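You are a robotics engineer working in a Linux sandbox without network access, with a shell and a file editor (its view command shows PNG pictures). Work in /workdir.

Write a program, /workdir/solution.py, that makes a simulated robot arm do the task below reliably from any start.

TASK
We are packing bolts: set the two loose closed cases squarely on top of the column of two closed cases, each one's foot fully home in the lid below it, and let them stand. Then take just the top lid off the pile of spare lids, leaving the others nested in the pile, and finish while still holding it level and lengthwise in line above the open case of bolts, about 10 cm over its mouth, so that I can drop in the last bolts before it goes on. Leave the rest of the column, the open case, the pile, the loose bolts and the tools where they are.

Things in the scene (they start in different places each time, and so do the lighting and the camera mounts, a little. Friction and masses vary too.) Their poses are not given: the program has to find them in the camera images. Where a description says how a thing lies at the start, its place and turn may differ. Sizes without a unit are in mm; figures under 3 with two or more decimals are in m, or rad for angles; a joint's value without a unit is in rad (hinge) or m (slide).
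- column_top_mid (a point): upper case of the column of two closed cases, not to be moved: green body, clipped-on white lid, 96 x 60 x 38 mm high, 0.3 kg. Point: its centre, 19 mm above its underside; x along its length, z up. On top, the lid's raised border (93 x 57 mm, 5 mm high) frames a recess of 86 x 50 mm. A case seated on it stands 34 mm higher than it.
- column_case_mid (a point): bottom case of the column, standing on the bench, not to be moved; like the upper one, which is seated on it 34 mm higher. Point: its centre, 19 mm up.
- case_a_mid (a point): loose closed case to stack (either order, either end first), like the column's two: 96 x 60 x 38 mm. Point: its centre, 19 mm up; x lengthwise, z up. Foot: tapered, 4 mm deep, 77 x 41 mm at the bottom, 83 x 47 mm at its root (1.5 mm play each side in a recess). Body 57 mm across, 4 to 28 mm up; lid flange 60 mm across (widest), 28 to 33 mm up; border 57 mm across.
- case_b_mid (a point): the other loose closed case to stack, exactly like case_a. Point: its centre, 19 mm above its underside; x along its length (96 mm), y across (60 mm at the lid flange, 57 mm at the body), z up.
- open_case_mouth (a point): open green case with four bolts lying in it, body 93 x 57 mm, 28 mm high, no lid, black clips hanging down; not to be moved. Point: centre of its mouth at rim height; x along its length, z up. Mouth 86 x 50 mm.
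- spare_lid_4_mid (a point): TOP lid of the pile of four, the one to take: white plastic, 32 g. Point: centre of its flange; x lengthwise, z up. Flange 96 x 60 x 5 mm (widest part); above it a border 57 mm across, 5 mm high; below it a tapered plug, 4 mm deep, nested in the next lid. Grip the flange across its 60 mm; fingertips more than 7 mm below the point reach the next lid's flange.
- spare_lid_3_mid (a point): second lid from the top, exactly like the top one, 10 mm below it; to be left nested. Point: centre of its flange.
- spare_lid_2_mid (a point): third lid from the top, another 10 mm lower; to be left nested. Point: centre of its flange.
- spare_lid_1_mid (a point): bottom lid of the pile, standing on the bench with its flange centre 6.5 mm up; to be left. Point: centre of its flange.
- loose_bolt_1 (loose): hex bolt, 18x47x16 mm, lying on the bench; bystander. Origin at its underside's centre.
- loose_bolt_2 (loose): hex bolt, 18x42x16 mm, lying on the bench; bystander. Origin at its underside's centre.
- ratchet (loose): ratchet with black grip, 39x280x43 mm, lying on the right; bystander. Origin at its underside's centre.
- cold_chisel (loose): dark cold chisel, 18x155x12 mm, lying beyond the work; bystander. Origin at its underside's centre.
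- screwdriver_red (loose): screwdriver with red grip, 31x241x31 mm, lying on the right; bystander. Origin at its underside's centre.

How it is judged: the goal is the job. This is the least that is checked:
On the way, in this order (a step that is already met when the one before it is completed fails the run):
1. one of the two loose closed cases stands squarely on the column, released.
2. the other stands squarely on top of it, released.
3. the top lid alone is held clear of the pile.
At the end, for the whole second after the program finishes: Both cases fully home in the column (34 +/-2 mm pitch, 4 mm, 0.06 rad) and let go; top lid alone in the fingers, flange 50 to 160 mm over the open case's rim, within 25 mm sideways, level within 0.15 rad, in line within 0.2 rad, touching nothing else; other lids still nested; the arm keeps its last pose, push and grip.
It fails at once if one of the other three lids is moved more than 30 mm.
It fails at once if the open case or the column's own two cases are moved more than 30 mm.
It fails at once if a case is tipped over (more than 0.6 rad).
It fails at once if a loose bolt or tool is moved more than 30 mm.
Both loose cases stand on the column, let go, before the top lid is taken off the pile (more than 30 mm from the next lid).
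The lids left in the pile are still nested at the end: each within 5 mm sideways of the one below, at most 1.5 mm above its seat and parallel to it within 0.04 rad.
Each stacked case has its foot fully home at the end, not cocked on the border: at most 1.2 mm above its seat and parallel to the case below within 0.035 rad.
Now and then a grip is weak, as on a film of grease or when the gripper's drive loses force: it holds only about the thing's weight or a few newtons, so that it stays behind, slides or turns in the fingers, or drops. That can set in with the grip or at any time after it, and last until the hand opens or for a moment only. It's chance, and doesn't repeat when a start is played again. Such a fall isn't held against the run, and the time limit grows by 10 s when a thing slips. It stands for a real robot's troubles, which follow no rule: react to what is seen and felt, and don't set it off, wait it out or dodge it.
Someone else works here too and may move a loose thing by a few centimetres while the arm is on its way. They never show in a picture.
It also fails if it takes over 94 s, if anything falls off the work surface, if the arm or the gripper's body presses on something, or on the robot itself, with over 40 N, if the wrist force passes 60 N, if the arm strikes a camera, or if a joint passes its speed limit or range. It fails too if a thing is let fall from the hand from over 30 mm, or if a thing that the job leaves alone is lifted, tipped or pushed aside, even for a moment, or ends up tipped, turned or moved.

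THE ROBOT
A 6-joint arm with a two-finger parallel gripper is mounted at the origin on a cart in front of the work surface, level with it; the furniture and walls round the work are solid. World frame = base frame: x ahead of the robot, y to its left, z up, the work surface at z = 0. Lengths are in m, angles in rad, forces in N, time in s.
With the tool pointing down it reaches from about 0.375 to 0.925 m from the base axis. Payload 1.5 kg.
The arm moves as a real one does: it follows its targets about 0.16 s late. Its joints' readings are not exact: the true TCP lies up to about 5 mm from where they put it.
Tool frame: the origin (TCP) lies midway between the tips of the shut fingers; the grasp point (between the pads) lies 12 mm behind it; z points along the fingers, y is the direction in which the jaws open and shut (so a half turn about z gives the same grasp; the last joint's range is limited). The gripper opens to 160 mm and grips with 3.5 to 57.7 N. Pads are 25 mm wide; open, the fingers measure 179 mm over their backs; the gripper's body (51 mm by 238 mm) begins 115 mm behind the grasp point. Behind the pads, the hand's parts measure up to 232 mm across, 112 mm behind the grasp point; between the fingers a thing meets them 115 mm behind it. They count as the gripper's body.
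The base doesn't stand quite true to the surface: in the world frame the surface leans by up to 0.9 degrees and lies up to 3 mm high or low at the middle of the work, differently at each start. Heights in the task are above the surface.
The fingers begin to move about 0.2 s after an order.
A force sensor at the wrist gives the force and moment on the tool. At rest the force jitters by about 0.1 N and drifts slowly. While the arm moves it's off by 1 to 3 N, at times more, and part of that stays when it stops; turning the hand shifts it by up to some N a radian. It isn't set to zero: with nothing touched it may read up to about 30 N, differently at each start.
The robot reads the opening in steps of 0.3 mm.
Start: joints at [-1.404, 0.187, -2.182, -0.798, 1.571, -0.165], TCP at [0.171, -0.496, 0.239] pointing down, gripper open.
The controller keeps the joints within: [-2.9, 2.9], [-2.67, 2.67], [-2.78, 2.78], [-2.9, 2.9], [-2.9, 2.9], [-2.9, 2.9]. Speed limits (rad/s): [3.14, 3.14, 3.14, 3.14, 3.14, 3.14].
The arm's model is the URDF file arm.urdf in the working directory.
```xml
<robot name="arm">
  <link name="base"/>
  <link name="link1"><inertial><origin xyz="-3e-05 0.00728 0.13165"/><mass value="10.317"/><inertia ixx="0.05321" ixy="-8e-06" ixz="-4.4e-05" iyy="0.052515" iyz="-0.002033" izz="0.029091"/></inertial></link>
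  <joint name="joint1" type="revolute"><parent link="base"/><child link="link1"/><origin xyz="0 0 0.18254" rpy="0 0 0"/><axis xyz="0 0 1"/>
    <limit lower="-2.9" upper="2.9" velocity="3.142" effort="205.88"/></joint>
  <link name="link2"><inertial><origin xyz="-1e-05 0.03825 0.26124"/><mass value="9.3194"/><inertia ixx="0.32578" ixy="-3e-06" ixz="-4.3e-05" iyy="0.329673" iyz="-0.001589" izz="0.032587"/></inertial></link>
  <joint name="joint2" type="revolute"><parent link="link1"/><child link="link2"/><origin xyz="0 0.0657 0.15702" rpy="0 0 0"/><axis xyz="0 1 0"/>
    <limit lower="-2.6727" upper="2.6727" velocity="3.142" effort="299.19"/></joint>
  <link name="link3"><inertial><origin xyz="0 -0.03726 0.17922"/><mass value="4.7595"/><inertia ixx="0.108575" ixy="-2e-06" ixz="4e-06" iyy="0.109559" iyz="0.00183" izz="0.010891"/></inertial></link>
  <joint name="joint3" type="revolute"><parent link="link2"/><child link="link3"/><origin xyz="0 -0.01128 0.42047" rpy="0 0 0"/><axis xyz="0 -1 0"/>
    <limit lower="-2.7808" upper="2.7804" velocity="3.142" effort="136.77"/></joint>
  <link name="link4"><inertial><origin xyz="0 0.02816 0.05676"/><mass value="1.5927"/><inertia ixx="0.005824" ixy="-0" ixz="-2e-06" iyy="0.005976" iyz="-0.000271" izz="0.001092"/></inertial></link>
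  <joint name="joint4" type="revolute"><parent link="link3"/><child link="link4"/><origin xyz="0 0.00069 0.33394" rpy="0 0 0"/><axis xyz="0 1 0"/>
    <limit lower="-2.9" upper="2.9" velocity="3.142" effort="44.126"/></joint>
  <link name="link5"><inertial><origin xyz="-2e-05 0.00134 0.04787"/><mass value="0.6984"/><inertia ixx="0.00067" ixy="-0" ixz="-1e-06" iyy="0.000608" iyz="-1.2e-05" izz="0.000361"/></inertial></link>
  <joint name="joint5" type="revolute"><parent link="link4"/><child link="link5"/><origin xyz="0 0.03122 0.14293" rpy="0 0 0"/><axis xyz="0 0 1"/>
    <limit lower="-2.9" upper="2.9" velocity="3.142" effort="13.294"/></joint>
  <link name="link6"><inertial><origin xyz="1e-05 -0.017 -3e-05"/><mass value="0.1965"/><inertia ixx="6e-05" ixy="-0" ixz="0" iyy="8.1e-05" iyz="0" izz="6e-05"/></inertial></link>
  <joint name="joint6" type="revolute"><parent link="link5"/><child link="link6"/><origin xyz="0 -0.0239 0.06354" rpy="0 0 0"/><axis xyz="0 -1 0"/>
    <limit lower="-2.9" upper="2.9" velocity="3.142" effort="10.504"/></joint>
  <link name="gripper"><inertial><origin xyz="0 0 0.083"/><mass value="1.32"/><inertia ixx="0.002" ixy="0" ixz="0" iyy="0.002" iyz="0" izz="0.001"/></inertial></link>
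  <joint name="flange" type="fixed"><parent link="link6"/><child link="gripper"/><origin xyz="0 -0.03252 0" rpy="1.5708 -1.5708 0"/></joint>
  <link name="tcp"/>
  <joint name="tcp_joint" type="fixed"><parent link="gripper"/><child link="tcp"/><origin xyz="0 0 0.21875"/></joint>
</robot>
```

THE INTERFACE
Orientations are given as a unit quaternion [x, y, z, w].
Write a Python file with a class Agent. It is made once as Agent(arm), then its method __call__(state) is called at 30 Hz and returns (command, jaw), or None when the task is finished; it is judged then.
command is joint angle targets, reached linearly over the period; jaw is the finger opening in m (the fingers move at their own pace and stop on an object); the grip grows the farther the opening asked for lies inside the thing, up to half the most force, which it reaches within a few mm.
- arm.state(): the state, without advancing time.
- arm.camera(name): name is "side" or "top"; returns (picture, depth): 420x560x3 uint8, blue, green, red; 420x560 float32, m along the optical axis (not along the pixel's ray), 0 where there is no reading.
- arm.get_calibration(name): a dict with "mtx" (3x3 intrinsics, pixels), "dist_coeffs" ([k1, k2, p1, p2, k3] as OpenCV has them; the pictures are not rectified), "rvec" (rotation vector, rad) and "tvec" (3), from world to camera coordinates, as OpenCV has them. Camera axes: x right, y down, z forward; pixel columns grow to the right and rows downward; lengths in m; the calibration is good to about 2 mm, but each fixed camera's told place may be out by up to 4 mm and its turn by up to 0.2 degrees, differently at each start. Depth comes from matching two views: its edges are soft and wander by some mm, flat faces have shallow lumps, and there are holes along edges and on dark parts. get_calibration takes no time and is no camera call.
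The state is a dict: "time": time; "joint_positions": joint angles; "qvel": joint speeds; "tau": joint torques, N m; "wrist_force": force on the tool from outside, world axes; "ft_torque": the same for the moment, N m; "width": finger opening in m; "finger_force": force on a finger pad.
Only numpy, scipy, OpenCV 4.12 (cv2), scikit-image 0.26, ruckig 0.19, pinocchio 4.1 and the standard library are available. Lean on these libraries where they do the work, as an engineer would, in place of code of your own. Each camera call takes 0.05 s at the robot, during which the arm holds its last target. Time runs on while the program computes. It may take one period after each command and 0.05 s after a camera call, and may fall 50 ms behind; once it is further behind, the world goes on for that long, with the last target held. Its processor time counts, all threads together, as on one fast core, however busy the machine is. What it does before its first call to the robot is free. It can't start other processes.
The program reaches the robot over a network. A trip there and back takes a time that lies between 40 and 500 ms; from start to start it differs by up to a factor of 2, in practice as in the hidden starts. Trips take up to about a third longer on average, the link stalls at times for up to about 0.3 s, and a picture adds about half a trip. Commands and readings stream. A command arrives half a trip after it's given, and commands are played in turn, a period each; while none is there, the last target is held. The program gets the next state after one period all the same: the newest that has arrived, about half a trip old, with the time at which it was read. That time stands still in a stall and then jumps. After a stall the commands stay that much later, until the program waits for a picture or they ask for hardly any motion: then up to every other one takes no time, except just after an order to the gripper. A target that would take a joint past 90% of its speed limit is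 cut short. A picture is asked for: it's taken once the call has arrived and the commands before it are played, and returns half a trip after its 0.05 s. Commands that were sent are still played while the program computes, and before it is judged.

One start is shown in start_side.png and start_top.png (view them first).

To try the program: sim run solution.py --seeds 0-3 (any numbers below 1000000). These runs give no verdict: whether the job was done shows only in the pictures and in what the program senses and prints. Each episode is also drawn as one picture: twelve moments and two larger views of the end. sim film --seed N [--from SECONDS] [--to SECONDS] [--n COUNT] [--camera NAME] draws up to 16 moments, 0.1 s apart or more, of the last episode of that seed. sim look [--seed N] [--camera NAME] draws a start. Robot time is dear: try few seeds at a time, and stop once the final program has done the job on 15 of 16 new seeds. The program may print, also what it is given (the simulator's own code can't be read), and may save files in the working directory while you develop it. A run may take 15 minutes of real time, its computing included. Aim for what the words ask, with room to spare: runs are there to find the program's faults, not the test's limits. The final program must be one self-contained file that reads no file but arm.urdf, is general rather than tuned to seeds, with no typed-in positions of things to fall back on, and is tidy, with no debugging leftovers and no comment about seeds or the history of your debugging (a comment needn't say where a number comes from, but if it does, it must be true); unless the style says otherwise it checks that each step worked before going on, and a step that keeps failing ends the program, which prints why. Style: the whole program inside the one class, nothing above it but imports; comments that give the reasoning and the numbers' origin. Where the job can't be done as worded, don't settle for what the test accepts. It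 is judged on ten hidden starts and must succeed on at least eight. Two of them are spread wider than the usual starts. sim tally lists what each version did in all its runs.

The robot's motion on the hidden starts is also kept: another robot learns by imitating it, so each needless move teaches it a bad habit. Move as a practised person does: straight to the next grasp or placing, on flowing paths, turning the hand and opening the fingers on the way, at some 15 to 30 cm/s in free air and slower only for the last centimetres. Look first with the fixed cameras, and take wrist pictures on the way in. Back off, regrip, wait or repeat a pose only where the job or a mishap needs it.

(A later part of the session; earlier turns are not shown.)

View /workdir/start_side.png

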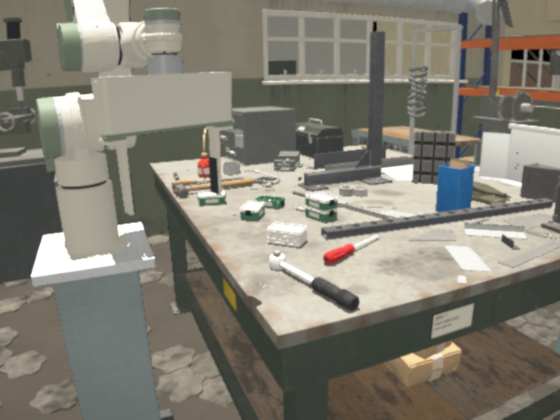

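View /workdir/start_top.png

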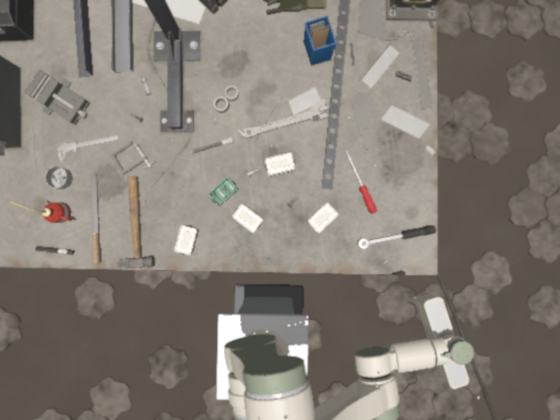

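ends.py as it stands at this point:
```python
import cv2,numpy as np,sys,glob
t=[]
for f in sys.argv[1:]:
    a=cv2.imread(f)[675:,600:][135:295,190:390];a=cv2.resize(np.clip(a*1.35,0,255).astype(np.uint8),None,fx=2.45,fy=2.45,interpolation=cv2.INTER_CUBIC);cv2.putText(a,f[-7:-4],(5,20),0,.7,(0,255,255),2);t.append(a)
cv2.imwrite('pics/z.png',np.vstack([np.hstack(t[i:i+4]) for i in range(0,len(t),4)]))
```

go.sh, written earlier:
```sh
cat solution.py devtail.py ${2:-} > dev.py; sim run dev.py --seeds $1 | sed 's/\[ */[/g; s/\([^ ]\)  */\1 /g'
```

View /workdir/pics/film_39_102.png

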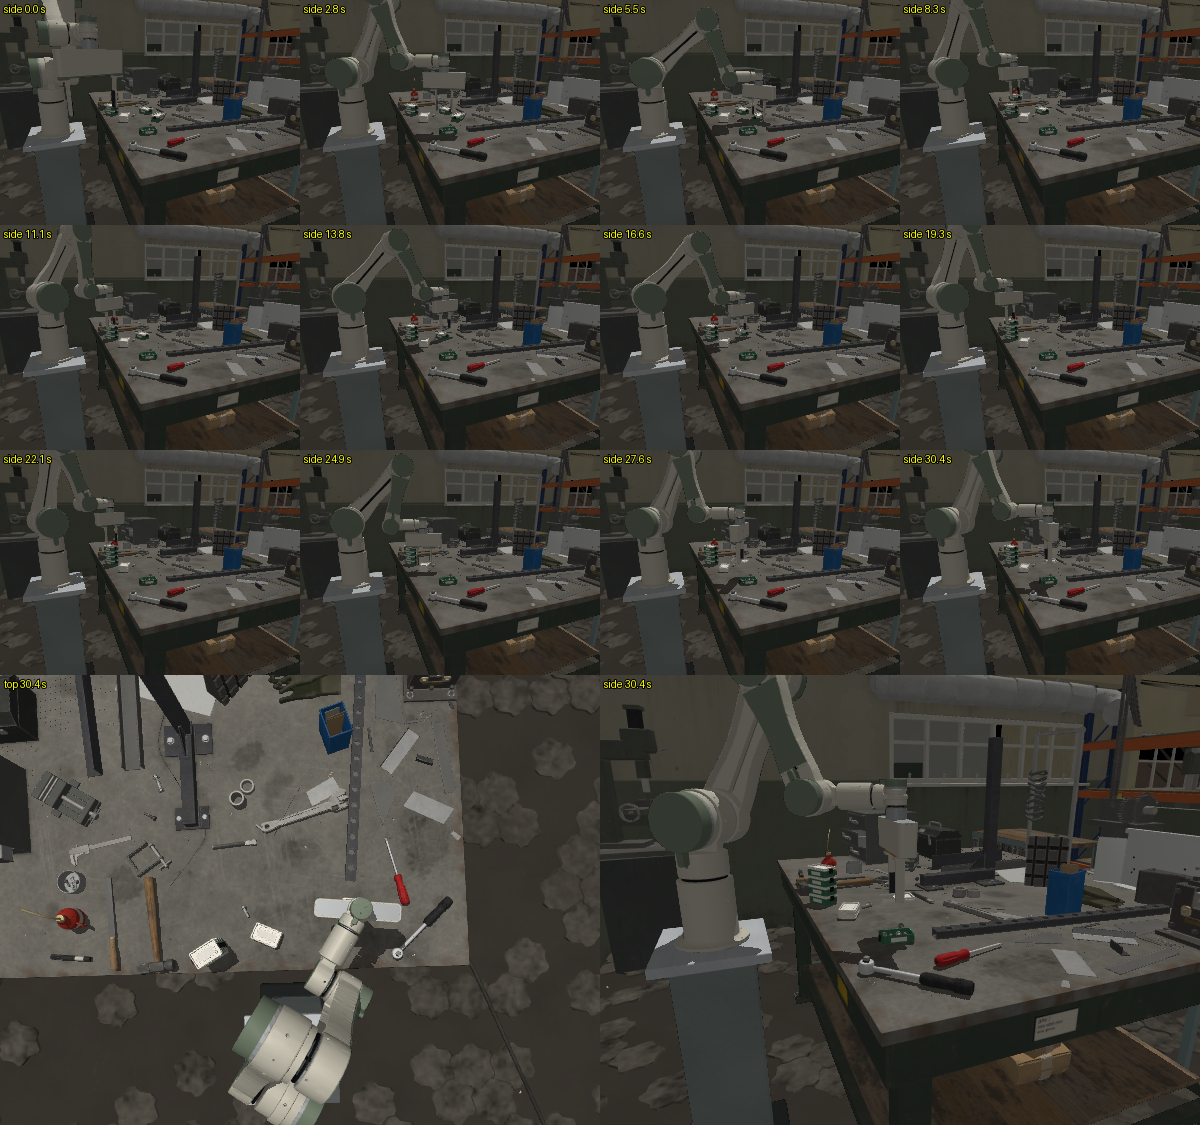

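```bash
cd /workdir && cat devtail.py; cat v4.py; cat go.sh
```

```text

import pickle,time
np.set_printoptions(linewidth=200,precision=1,suppress=True)
Base=Agent
class Agent(Base):
    def __init__(s,arm):
        s.pics=[];s.log=[];s.ev=[];s.cal={c:arm.get_calibration(c) for c in ('top','side')}
        super().__init__(arm)
        cam=arm.camera
    def P(s,*a):
        print('%.1f'%s.state['time'],*a); s.ev.append((s.state['time'],a))
    def snap(s,n):
        class A:
            def camera(_,n): s.last=arm.camera(n);return s.last
            def state(_): return arm.state()
        arm=s.arm;s.arm=A();v=super().snap(n);s.arm=arm
        s.pics.append(dict(name=n,im=s.last,st=s.state,x=s.x.copy(),cov=s.cov.copy(),held={k:(t.held,t.below) for k,t in s.things.items()}));return v
    def survey(s,*a):
        super().survey(*a);s.P({k:(s.pose(t)[[0,1,5]]*1e3).round().astype(int).tolist() for k,t in s.things.items()})
    def fit_hand(s,v):
        a=s.hand_pose(v[-1].q);super().fit_hand(v);s.dh=(s.hand_pose(v[-1].q)-a)[:3]*1e3
    def refind(s,v,t):
        a=s.pose(t);r=super().refind(v,t);d=s.pose(t)-a;d[5]=s.wrap(d[5]);s.P('refind',t.name,r,d[[0,1,2,5]]*1e3,'dist %.0f'%(1e3*np.linalg.norm((s.hand_pose(s.q)-a)[:2])),'dh',s.dh);return r
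    def track(s,v,t):
        a=s.pose(t);s.scs=[];r=super().track(v,t);d=s.pose(t)-a;d[5]=s.wrap(d[5]);s.P('track',t.name,r,d[[0,1,2,5]]*1e3,'sc %.2f %.2f'%s.scs[0],[len(s.visible(w,t)[0]) for w in v],'dist %.0f'%(1e3*np.linalg.norm((s.hand_pose(s.q)-a)[:2])),'dh',s.dh);return r
    scs=[]
    def check_case_grip(s,v,t):
        a=s.pose(t);super().check_case_grip(v,t);s.P('grip',a[[0,2,4]]*1e3,'->',s.pose(t)[[0,2,4]]*1e3,'sc %.2f %.2f'%s.sc,'dh',s.dh,'w %.1f f %.0f'%(s.state['width']*1e3,s.state['finger_force']))
    def search(s,*a):
        s.sc=super().search(*a);s.scs.append(s.sc);return s.sc
    def fit(s,v,b,*a):
        r=super().fit(v,b,*a);s.tally=r
        if len(s.stack)>1 and b==[s.stack[-1]]:
            s.apart=s.six(s.se3(s.pose(s.stack[-2])).actInv(s.se3(s.pose(s.stack[-1]))));s.apart[5]=s.wrap(s.apart[5])
        return r
    def is_home(s,v):
        r=super().is_home(v);s.P('home',r,s.apart*1e3,list(s.tally.values()),s.stack[-1].felt_home);return r
    def pick(s,t):
        r=yield from super().pick(t);s.P('picked',t.name,r,'dh',s.dh,'w %.1f'%(s.state['width']*1e3));return r
    def feel_home(s,tare,*a):
        t0=s.state['time'];a0=s.target.copy();n=len(s.log);r=yield from super().feel_home(tare,*a)
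        c=[t for t in s.things.values() if t.held][0];h=s.se3(s.hand_pose(np.array(s.state['joint_positions'])))*s.se3(s.pose(c))
        d=s.se3(s.pose(s.stack[-1])).actInv(h).translation-[0,0,.034];F=np.array([l[0]['wrist_force'] for l in s.log[n:]])-tare
        s.P('felt',r,'%.1fs'%(s.state['time']-t0),'at',d*1e3,'maxF %.1f lat %.1f'%(F[:,2].max(),np.hypot(F[:,0],F[:,1]).max()),F[-1]);s.ev.append((t0,('tare',tare)));return r
    def __call__(s,st):
        t=time.process_time();r=super().__call__(st);s.log.append((st,s.q.copy(),s.target.copy(),s.jaw,time.process_time()-t))
        if r is None:
            s.snap('top');s.snap('side')
            k='data/r%d.pkl'%(abs(s.cal['top']['tvec'][0])*1e6)
            pickle.dump(dict(cal=s.cal,log=s.log,pics=s.pics,ev=s.ev,x=s.x),open(k,'wb'));print(k)
        return r
from v2 import *
rows=[]
for a in sys.argv[1:]:
    n,x,y,ts=a.split(':');d=pickle.load(open(f'data/{n}.pkl','rb'))
    for c in ('top','side'):
        S=[p for p in d['pics'] if p['name']==c];cal=d['cal'][c];t=[]
        u=cv2.projectPoints(np.array([[float(x),float(y),.05]]),cal['rvec'],cal['tvec'],cal['mtx'],cal['dist_coeffs'])[0].ravel().astype(int)
        for T in ts.split(','):
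            p=min(S,key=lambda p:abs(p['st']['time']-float(T)));w=121 if c=='top' else 91
            im=cv2.resize(cv2.getRectSubPix(p['im'][0],(w,w),(int(u[0]),int(u[1]))),(360,360),interpolation=cv2.INTER_CUBIC);cv2.putText(im,'%s %.1f'%(n,p['st']['time']),(5,20),0,.6,(0,0,255),2);t.append(im)
        rows.append(np.hstack(t))
cv2.imwrite('pics/z.png',np.vstack(rows))
cat solution.py devtail.py ${2:-} > dev.py; sim run dev.py --seeds $1 | sed 's/\[ */[/g; s/\([^ ]\)  */\1 /g'
```

```bash
cd /workdir && cat > fl.py <<'E'
import pickle,cv2,numpy as np
rows=[]
for n in ['r91014','r24772','r22656','r94879']:
    d=pickle.load(open(f'data/{n}.pkl','rb'))
    S=[p for p in d['pics'] if p['name']=='top']
    t=[]
    for p in (S[0],S[-1]):
        im=cv2.resize(p['im'][0][120:320,130:450],None,fx=2.2,fy=2.2,interpolation=cv2.INTER_CUBIC);cv2.putText(im,'%s %.1f'%(n,p['st']['time']),(5,20),0,.6,(0,0,255),2);t.append(im)
    rows.append(np.hstack(t))
cv2.imwrite('pics/z.png',np.vstack(rows))
E
python fl.py
```

View /workdir/pics/z.png

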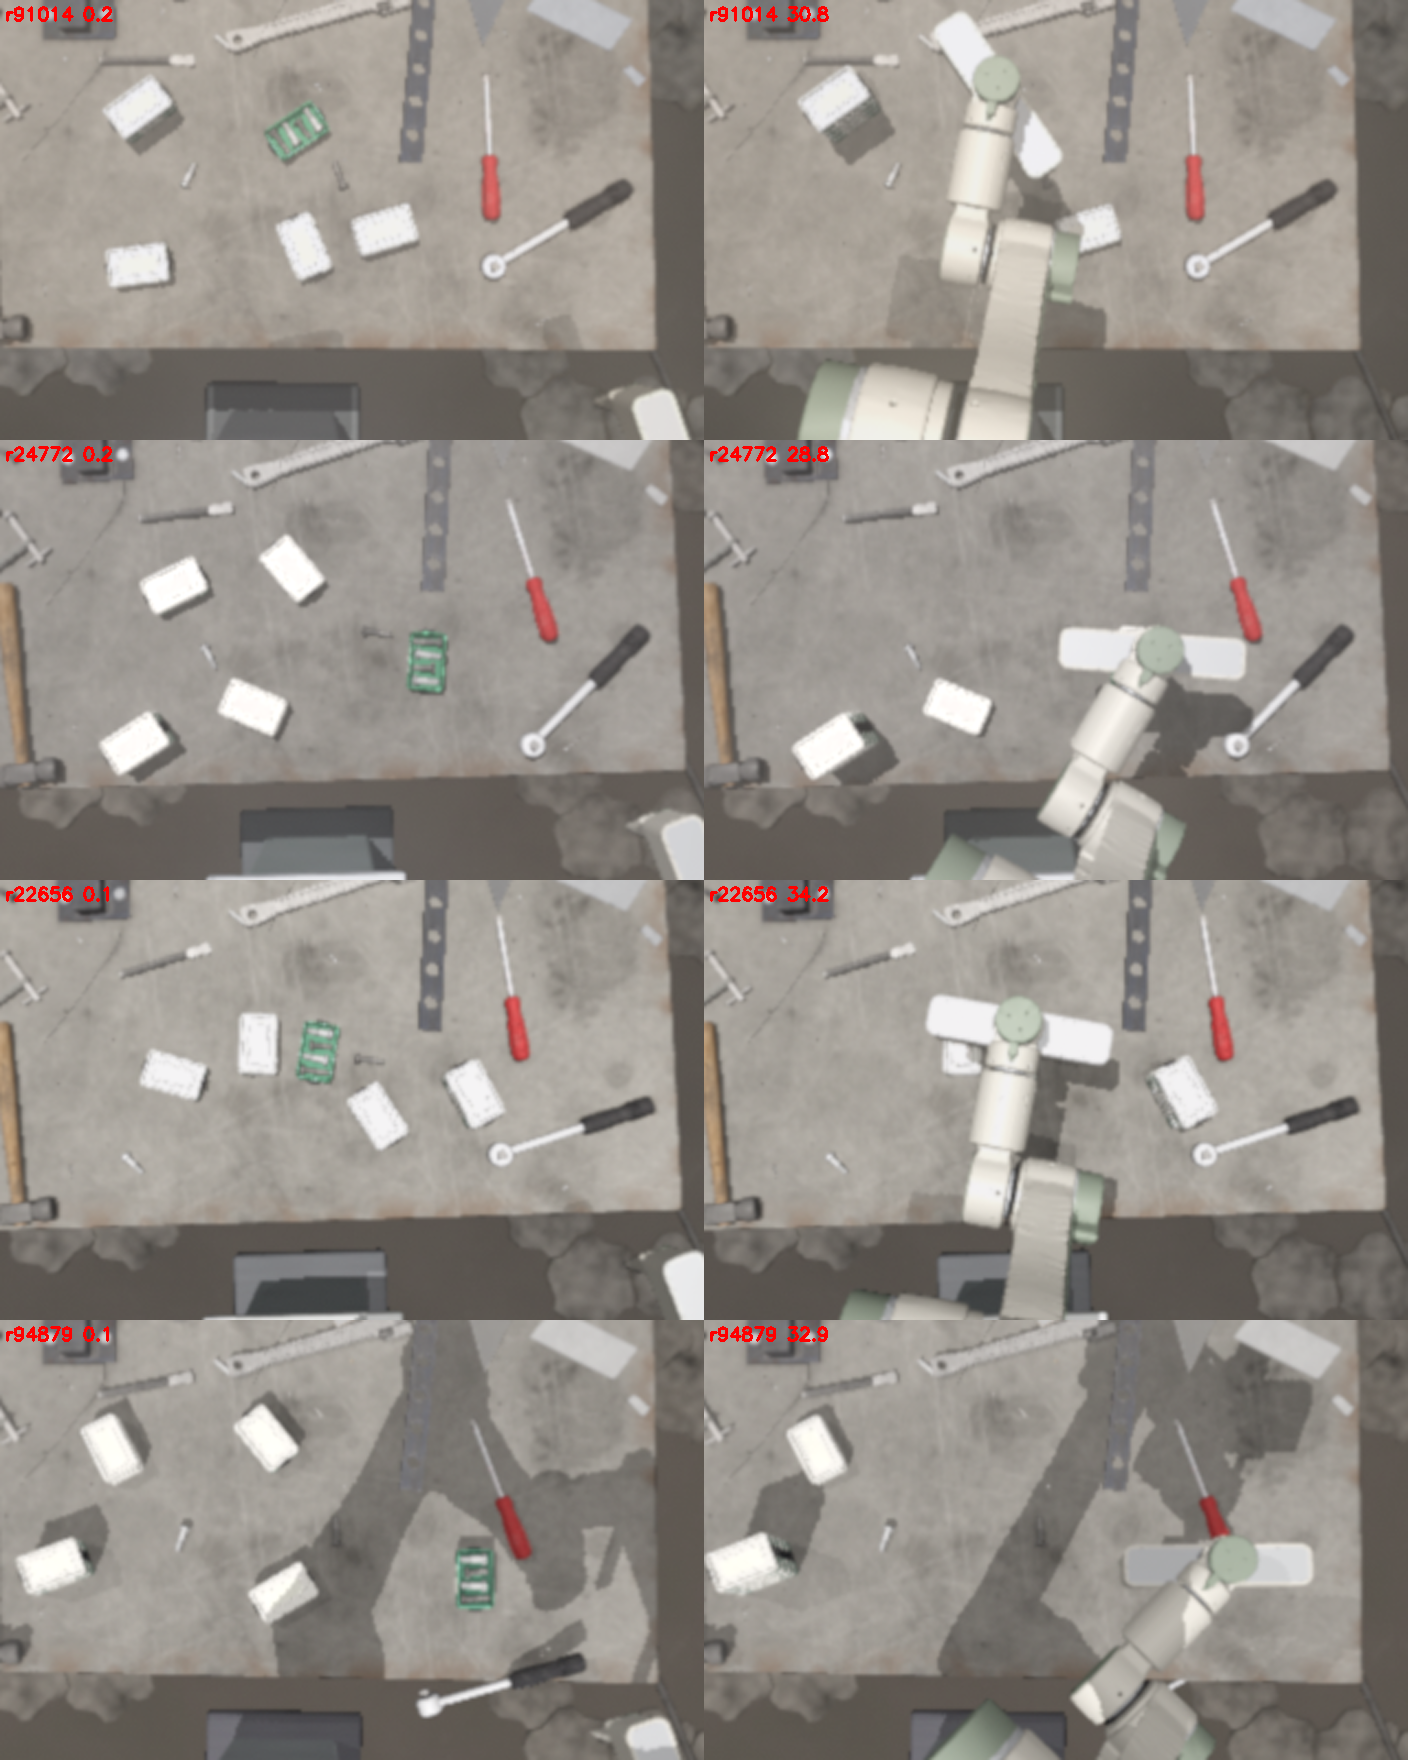

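```bash
cd /workdir && sim film --seed 106 --from 0 --to 1.5 --n 8 --camera side; python - <<'E'
import pickle,numpy as np
d=pickle.load(open('data/r94879.pkl','rb'))
for l in d['log'][:60:6]: print(round(l[0]['time'],2),np.round(l[0]['joint_positions'],3))
E
```

```text
picture: /workdir/pics/part_1_106.png
0.03 [-1.404  0.187 -2.19  -0.792  1.571 -0.165]
0.79 [-1.404  0.187 -2.191 -0.792  1.571 -0.165]
1.0 [-1.401  0.185 -2.199 -0.793  1.571 -0.163]
1.13 [-1.4    0.184 -2.2   -0.798  1.571 -0.162]
1.4 [-1.361  0.165 -2.267 -0.849  1.572 -0.135]
1.6 [-1.293  0.145 -2.366 -0.928  1.573 -0.087]
1.79 [-1.21   0.138 -2.461 -1.019  1.575 -0.025]
2.0 [-1.106  0.152 -2.552 -1.128  1.577  0.057]
2.2 [-0.992  0.193 -2.624 -1.245  1.578  0.148]
2.4 [-0.867  0.262 -2.677 -1.37   1.579  0.252]
```

View /workdir/pics/part_1_106.png

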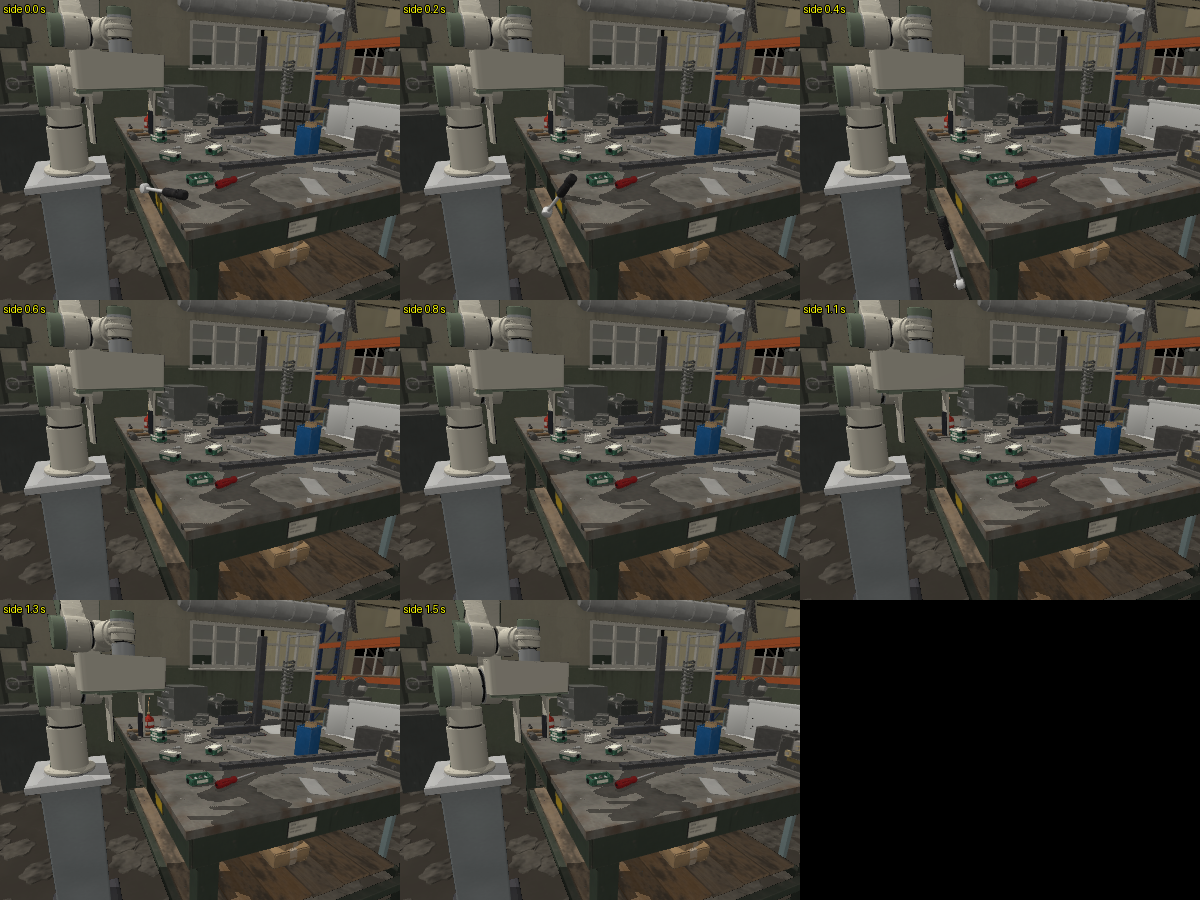

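```bash
cd /workdir && sim run solution.py --seeds 208-215; sim tally | tail -2
```

```text
seed 208: ran (30.65 s, 0.32 s of it while the program computed)
  peaks (forces smoothed over 0.04 s; joint_speed as a share of its limit): {'wrist_N': 8.15, 'joint_speed': 0.58}
  printed:
    The first case is home: 33.5 mm above the one below, 2.0 mm off centre.
    The second case is home: 34.0 mm above the one below, 0.8 mm off centre.
    Done: the lid is held 100 mm over the open case, gripped across 59.4 mm.
seed 209: ran (28.22 s, 0.3 s of it while the program computed)
  peaks (forces smoothed over 0.04 s; joint_speed as a share of its limit): {'wrist_N': 5.99, 'joint_speed': 0.55}
  printed:
    The first case is home: 33.8 mm above the one below, 1.8 mm off centre.
    The second case is home: 33.7 mm above the one below, 1.3 mm off centre.
    Done: the lid is held 100 mm over the open case, gripped across 59.4 mm.
seed 210: ran (31.01 s, 0.3 s of it while the program computed)
  peaks (forces smoothed over 0.04 s; joint_speed as a share of its limit): {'wrist_N': 6.31, 'joint_speed': 0.5}; upsets: ['case_a was moved 23 mm at 3.4 s']
  printed:
    The first case is home: 33.6 mm above the one below, 0.0 mm off centre.
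    The second case is home: 33.6 mm above the one below, 0.6 mm off centre.
    Done: the lid is held 101 mm over the open case, gripped across 59.1 mm.
seed 211: ran (31.62 s, 0.3 s of it while the program computed)
  peaks (forces smoothed over 0.04 s; joint_speed as a share of its limit): {'wrist_N': 4.78, 'joint_speed': 0.38}; upsets: ['case_a was moved 22 mm at 2.9 s']
  printed:
    Gripping the first case again: too weak.
    The first case is home: 33.6 mm above the one below, 0.2 mm off centre.
    The second case is home: 33.7 mm above the one below, 0.6 mm off centre.
    Done: the lid is held 93 mm over the open case, gripped across 56.3 mm.
seed 212: ran (32.82 s, 0.31 s of it while the program computed)
  peaks (forces smoothed over 0.04 s; joint_speed as a share of its limit): {'wrist_N': 6.25, 'joint_speed': 0.41}
  printed:
    The first case is home: 33.8 mm above the one below, 1.4 mm off centre.
    The second case is home: 34.2 mm above the one below, 0.9 mm off centre.
    Done: the lid is held 101 mm over the open case, gripped across 59.4 mm.
seed 213: ran (28.54 s, 0.31 s of it while the program computed)
  peaks (forces smoothed over 0.04 s; joint_speed as a share of its limit): {'wrist_N': 5.98, 'joint_speed': 0.52}
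  printed:
    The first case is home: 33.7 mm above the one below, 0.4 mm off centre.
    The second case is home: 34.0 mm above the one below, 0.9 mm off centre.
    Done: the lid is held 101 mm over the open case, gripped across 59.4 mm.
seed 214: ran (30.05 s, 0.38 s of it while the program computed)
  peaks (forces smoothed over 0.04 s; joint_speed as a share of its limit): {'wrist_N': 6.09, 'joint_speed': 0.5}; upsets: ['case_a was moved 24 mm at 3.2 s']
  printed:
    The first case is home: 33.7 mm above the one below, 0.6 mm off centre.
    The second case is home: 34.0 mm above the one below, 1.4 mm off centre.
    Done: the lid is held 100 mm over the open case, gripped across 59.1 mm.
seed 215: ran (32.13 s, 0.3 s of it while the program computed)
  peaks (forces smoothed over 0.04 s; joint_speed as a share of its limit): {'wrist_N': 6.79, 'joint_speed': 0.5}; upsets: ['case_a was moved 25 mm at 12.0 s']
  printed:
    The first case is home: 33.8 mm above the one below, 0.7 mm off centre.
    The second case is home: 33.9 mm above the one below, 0.4 mm off centre.
    Done: the lid is held 100 mm over the open case, gripped across 59.4 mm.
seed 208 drawn, picture: /workdir/pics/film_55_208.png
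seed 209 drawn, picture: /workdir/pics/film_55_209.png
seed 210 drawn, picture: /workdir/pics/film_55_210.png
seed 211 drawn, picture: /workdir/pics/film_55_211.png
seed 212 drawn, picture: /workdir/pics/film_55_212.png
seed 213 drawn, picture: /workdir/pics/film_55_213.png
seed 214 drawn, picture: /workdir/pics/film_55_214.png
seed 215 drawn, picture: /workdir/pics/film_55_215.png
8 run
version 10, dev.py: 4 runs, on seeds 100,102,105-106; peak wrist force 8 N, highest fall 735 mm, largest shift of a thing to be left alone 919 mm
version 11, solution.py as it stands: 16 runs, on seeds 200-215; peak wrist force 8 N, highest fall 0 mm, largest shift of a thing to be left alone 1 mm
```

```bash
cd /workdir && python ends.py pics/film_55_2*.png; sim film --seed 211 --from 27 --to 32.6 --n 6 --camera side; ls pics | grep -E 'film_(2[0-9]|3[0-4])_'
```

View /workdir/pics/z.png

```text
picture: /workdir/pics/part_2_211.png
film_22_10.png
film_22_11.png
film_22_12.png
film_22_8.png
film_25_11.png
film_25_12.png
film_25_9.png
film_27_11.png
film_27_9.png
```

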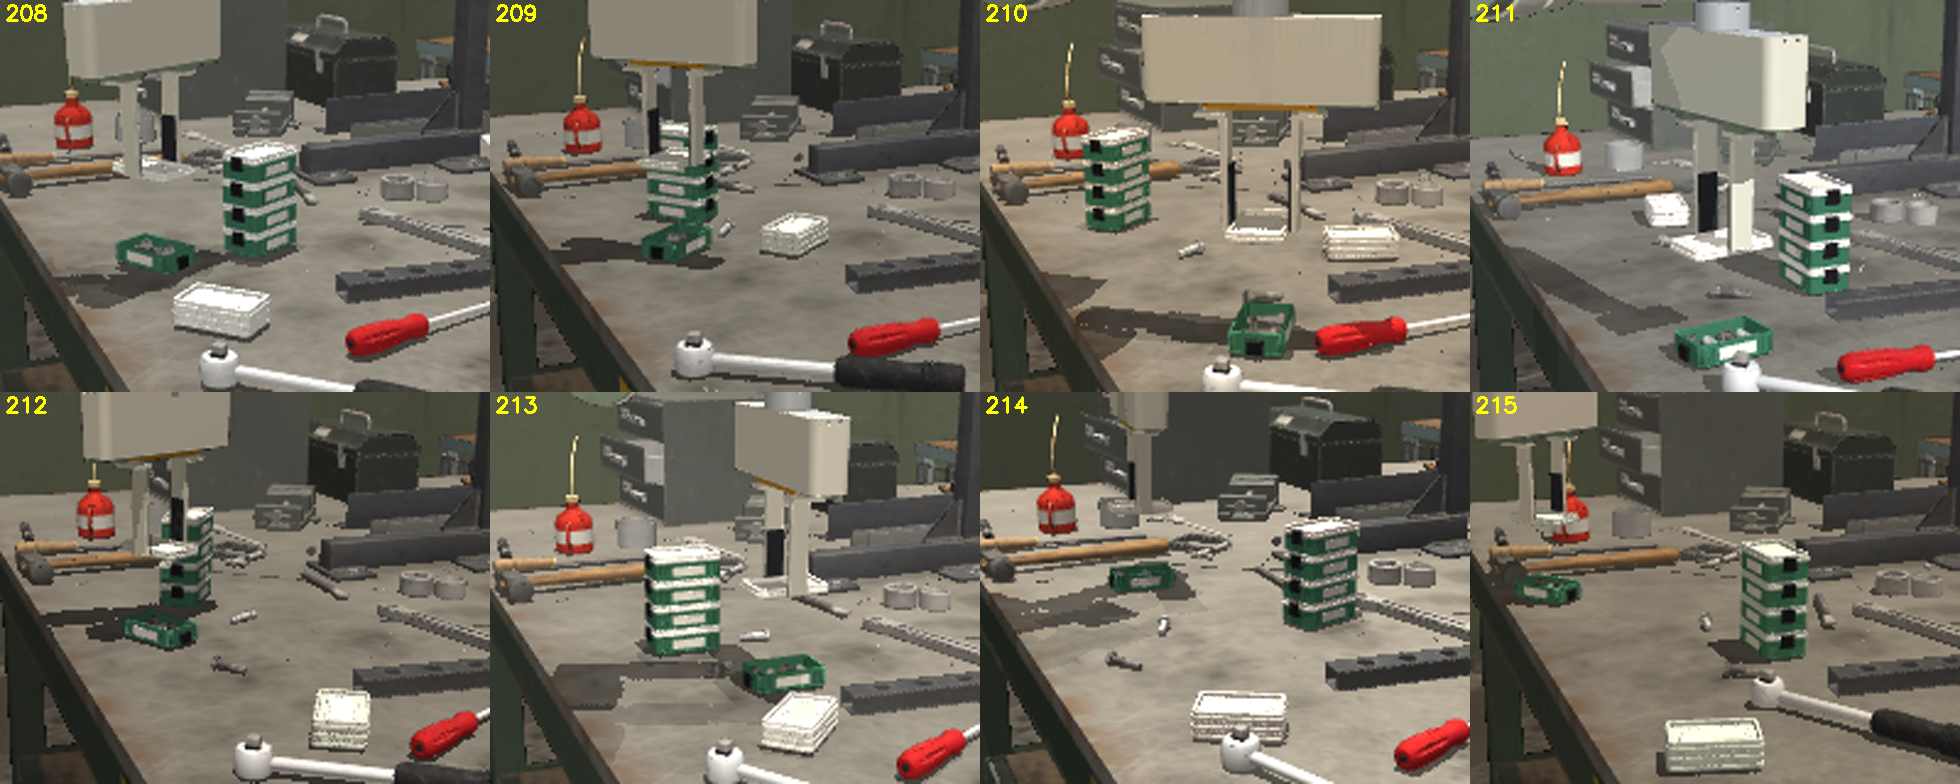

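View /workdir/pics/part_2_211.png

```bash
cd /workdir && cat drop.py; python - <<'E'
import cv2,numpy as np
rows=[]
for s in (9,11,12):
    im=cv2.imread(f'pics/film_25_{s}.png')
    a=cv2.resize(im[60:180,80:280],(600,360),interpolation=cv2.INTER_CUBIC)
    b=cv2.resize(im[675+120:675+360,600+160:600+560],(600,360),interpolation=cv2.INTER_CUBIC)
    cv2.putText(a,str(s),(5,25),0,.8,(0,255,255),2)
    rows.append(np.hstack([a,b]))
cv2.imwrite('pics/z.png',np.vstack(rows))
E
```

View /workdir/pics/z.png

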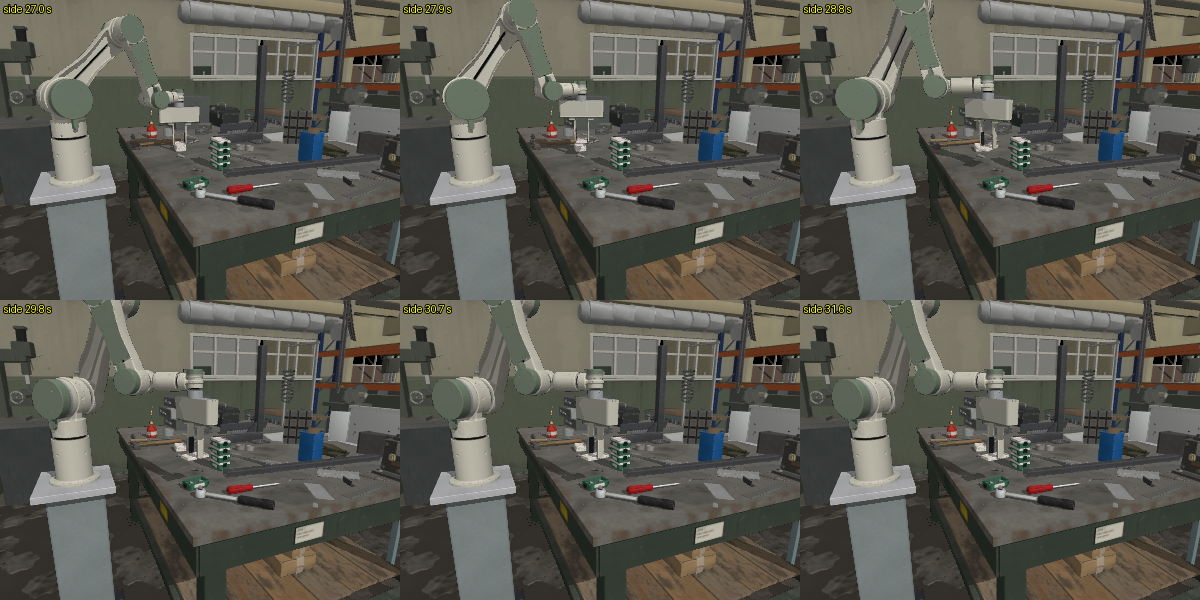

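```text

Dev=Agent
class Agent(Dev):
    plan=None;open_for=0
    def pick(s,t):
        r=yield from super().pick(t)
        if s.plan is None: s.plan=dict(PLANS[int(abs(s.cal['top']['tvec'][0])*1e6)])
        if t.name in s.plan: s.at=s.state['time']+s.plan.pop(t.name);s.armed=True
        return r
    armed=False
    def __call__(s,st):
        r=super().__call__(st)
        if s.armed and st['time']>s.at: s.armed=False;s.open_for=7;s.P('DROP at',s.target[:3]*1e3)
        if r and s.open_for: s.open_for-=1;return r[0],.0625
        return r
PLANS={63315:{'first case':.8,'lid':0.1},50490:{'second case':1.5,'lid':.3}}
```

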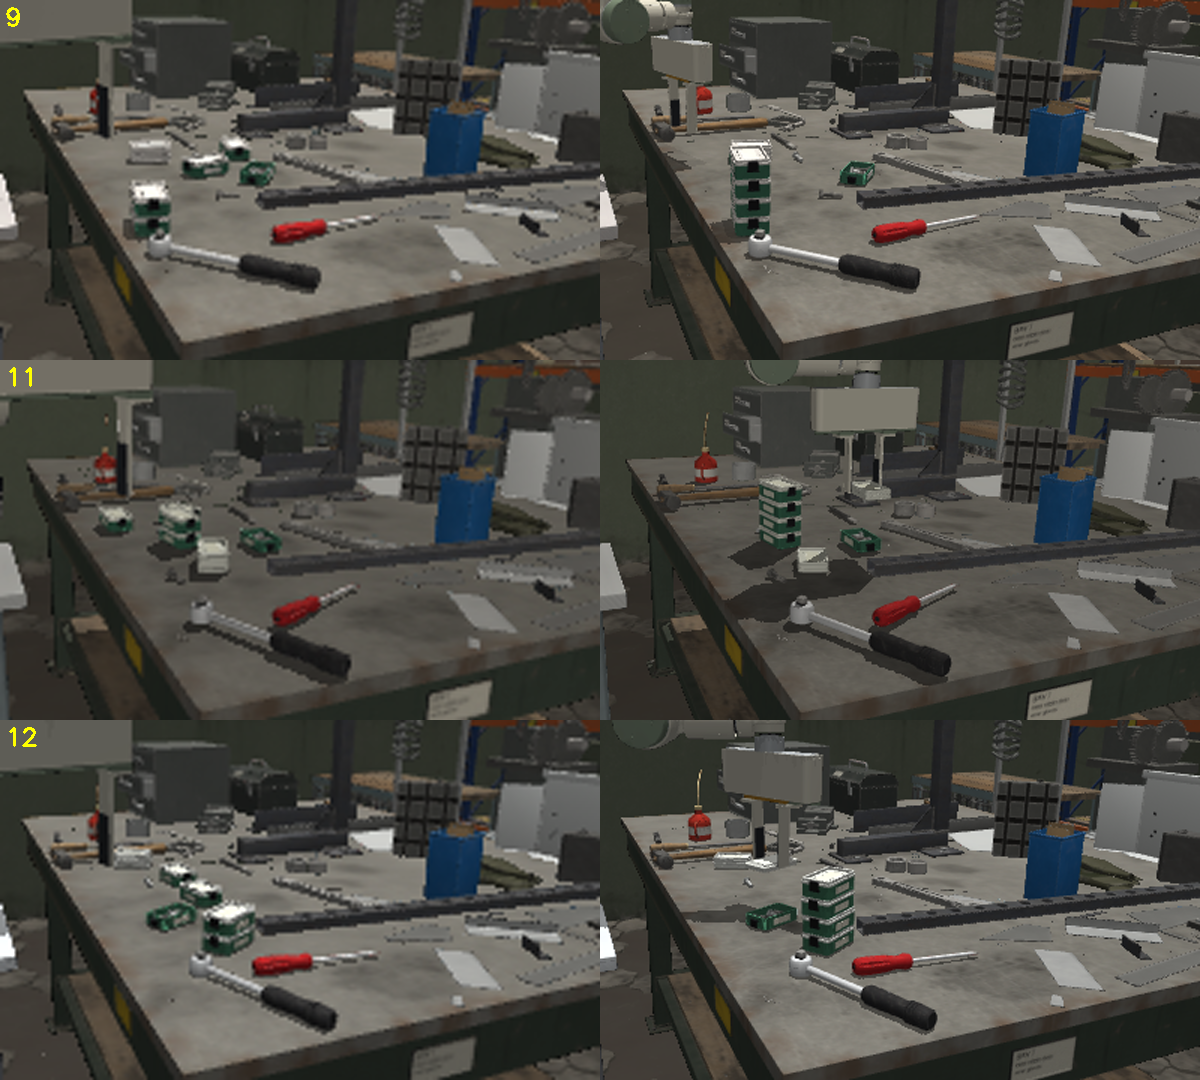

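```bash
cd /workdir && python - <<'E'
import cv2,numpy as np,pickle
t=[]
for s in ('25_11','27_11'):
    im=cv2.imread(f'pics/film_{s}.png')
    b=cv2.resize(im[675+160:675+285,600+240:600+400],None,fx=5,fy=5,interpolation=cv2.INTER_CUBIC)
    cv2.putText(b,s,(5,25),0,.8,(0,255,255),2);t.append(b)
cv2.imwrite('pics/z.png',np.hstack(t))
E
grep -l "DROP" /tmp/bash_jobs.$UID/*/stdout 2>/dev/null | xargs ls -tr | tail -4 | while read f; do echo "== $f"; grep -A32 '^seed 11:' $f | cut -c1-170; done
```

View /workdir/pics/z.png

```text
== devtail.py
== ends.py
== fl.py
== pics
grep: pics: Is a directory
```

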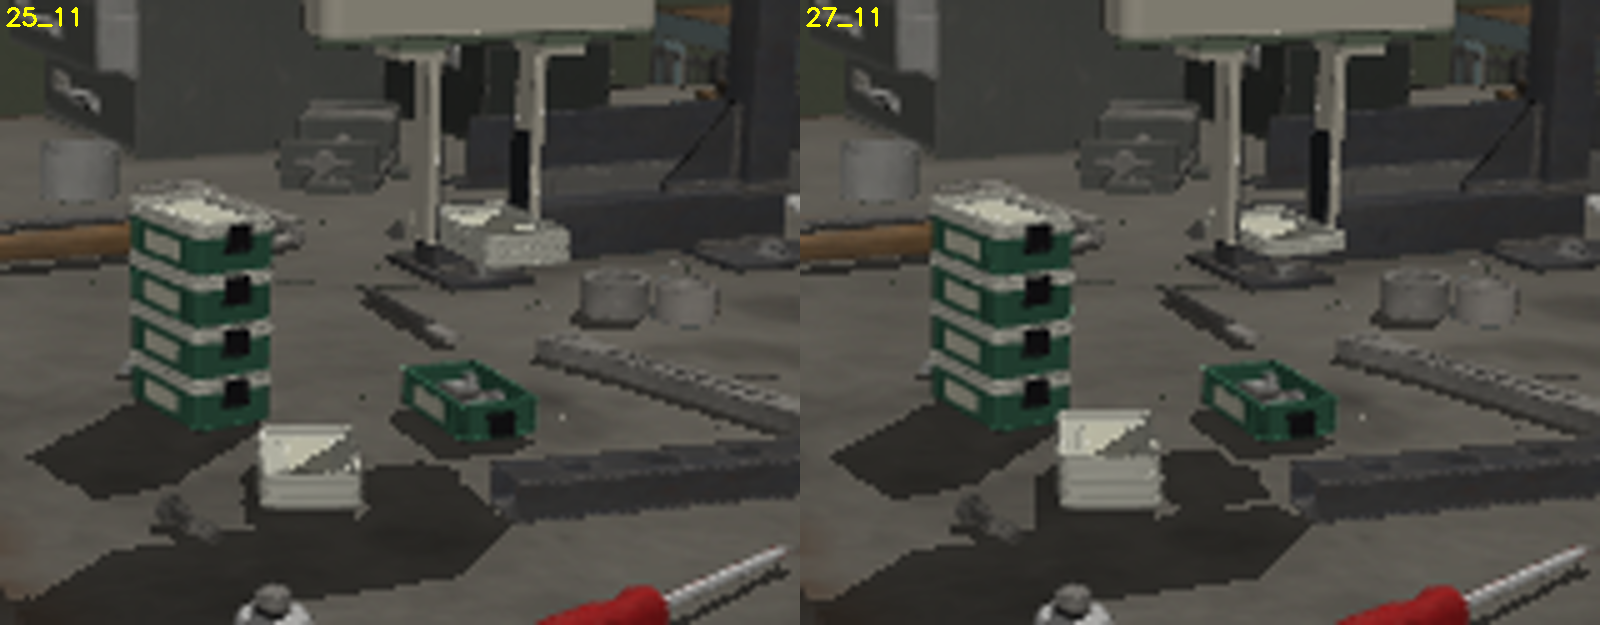

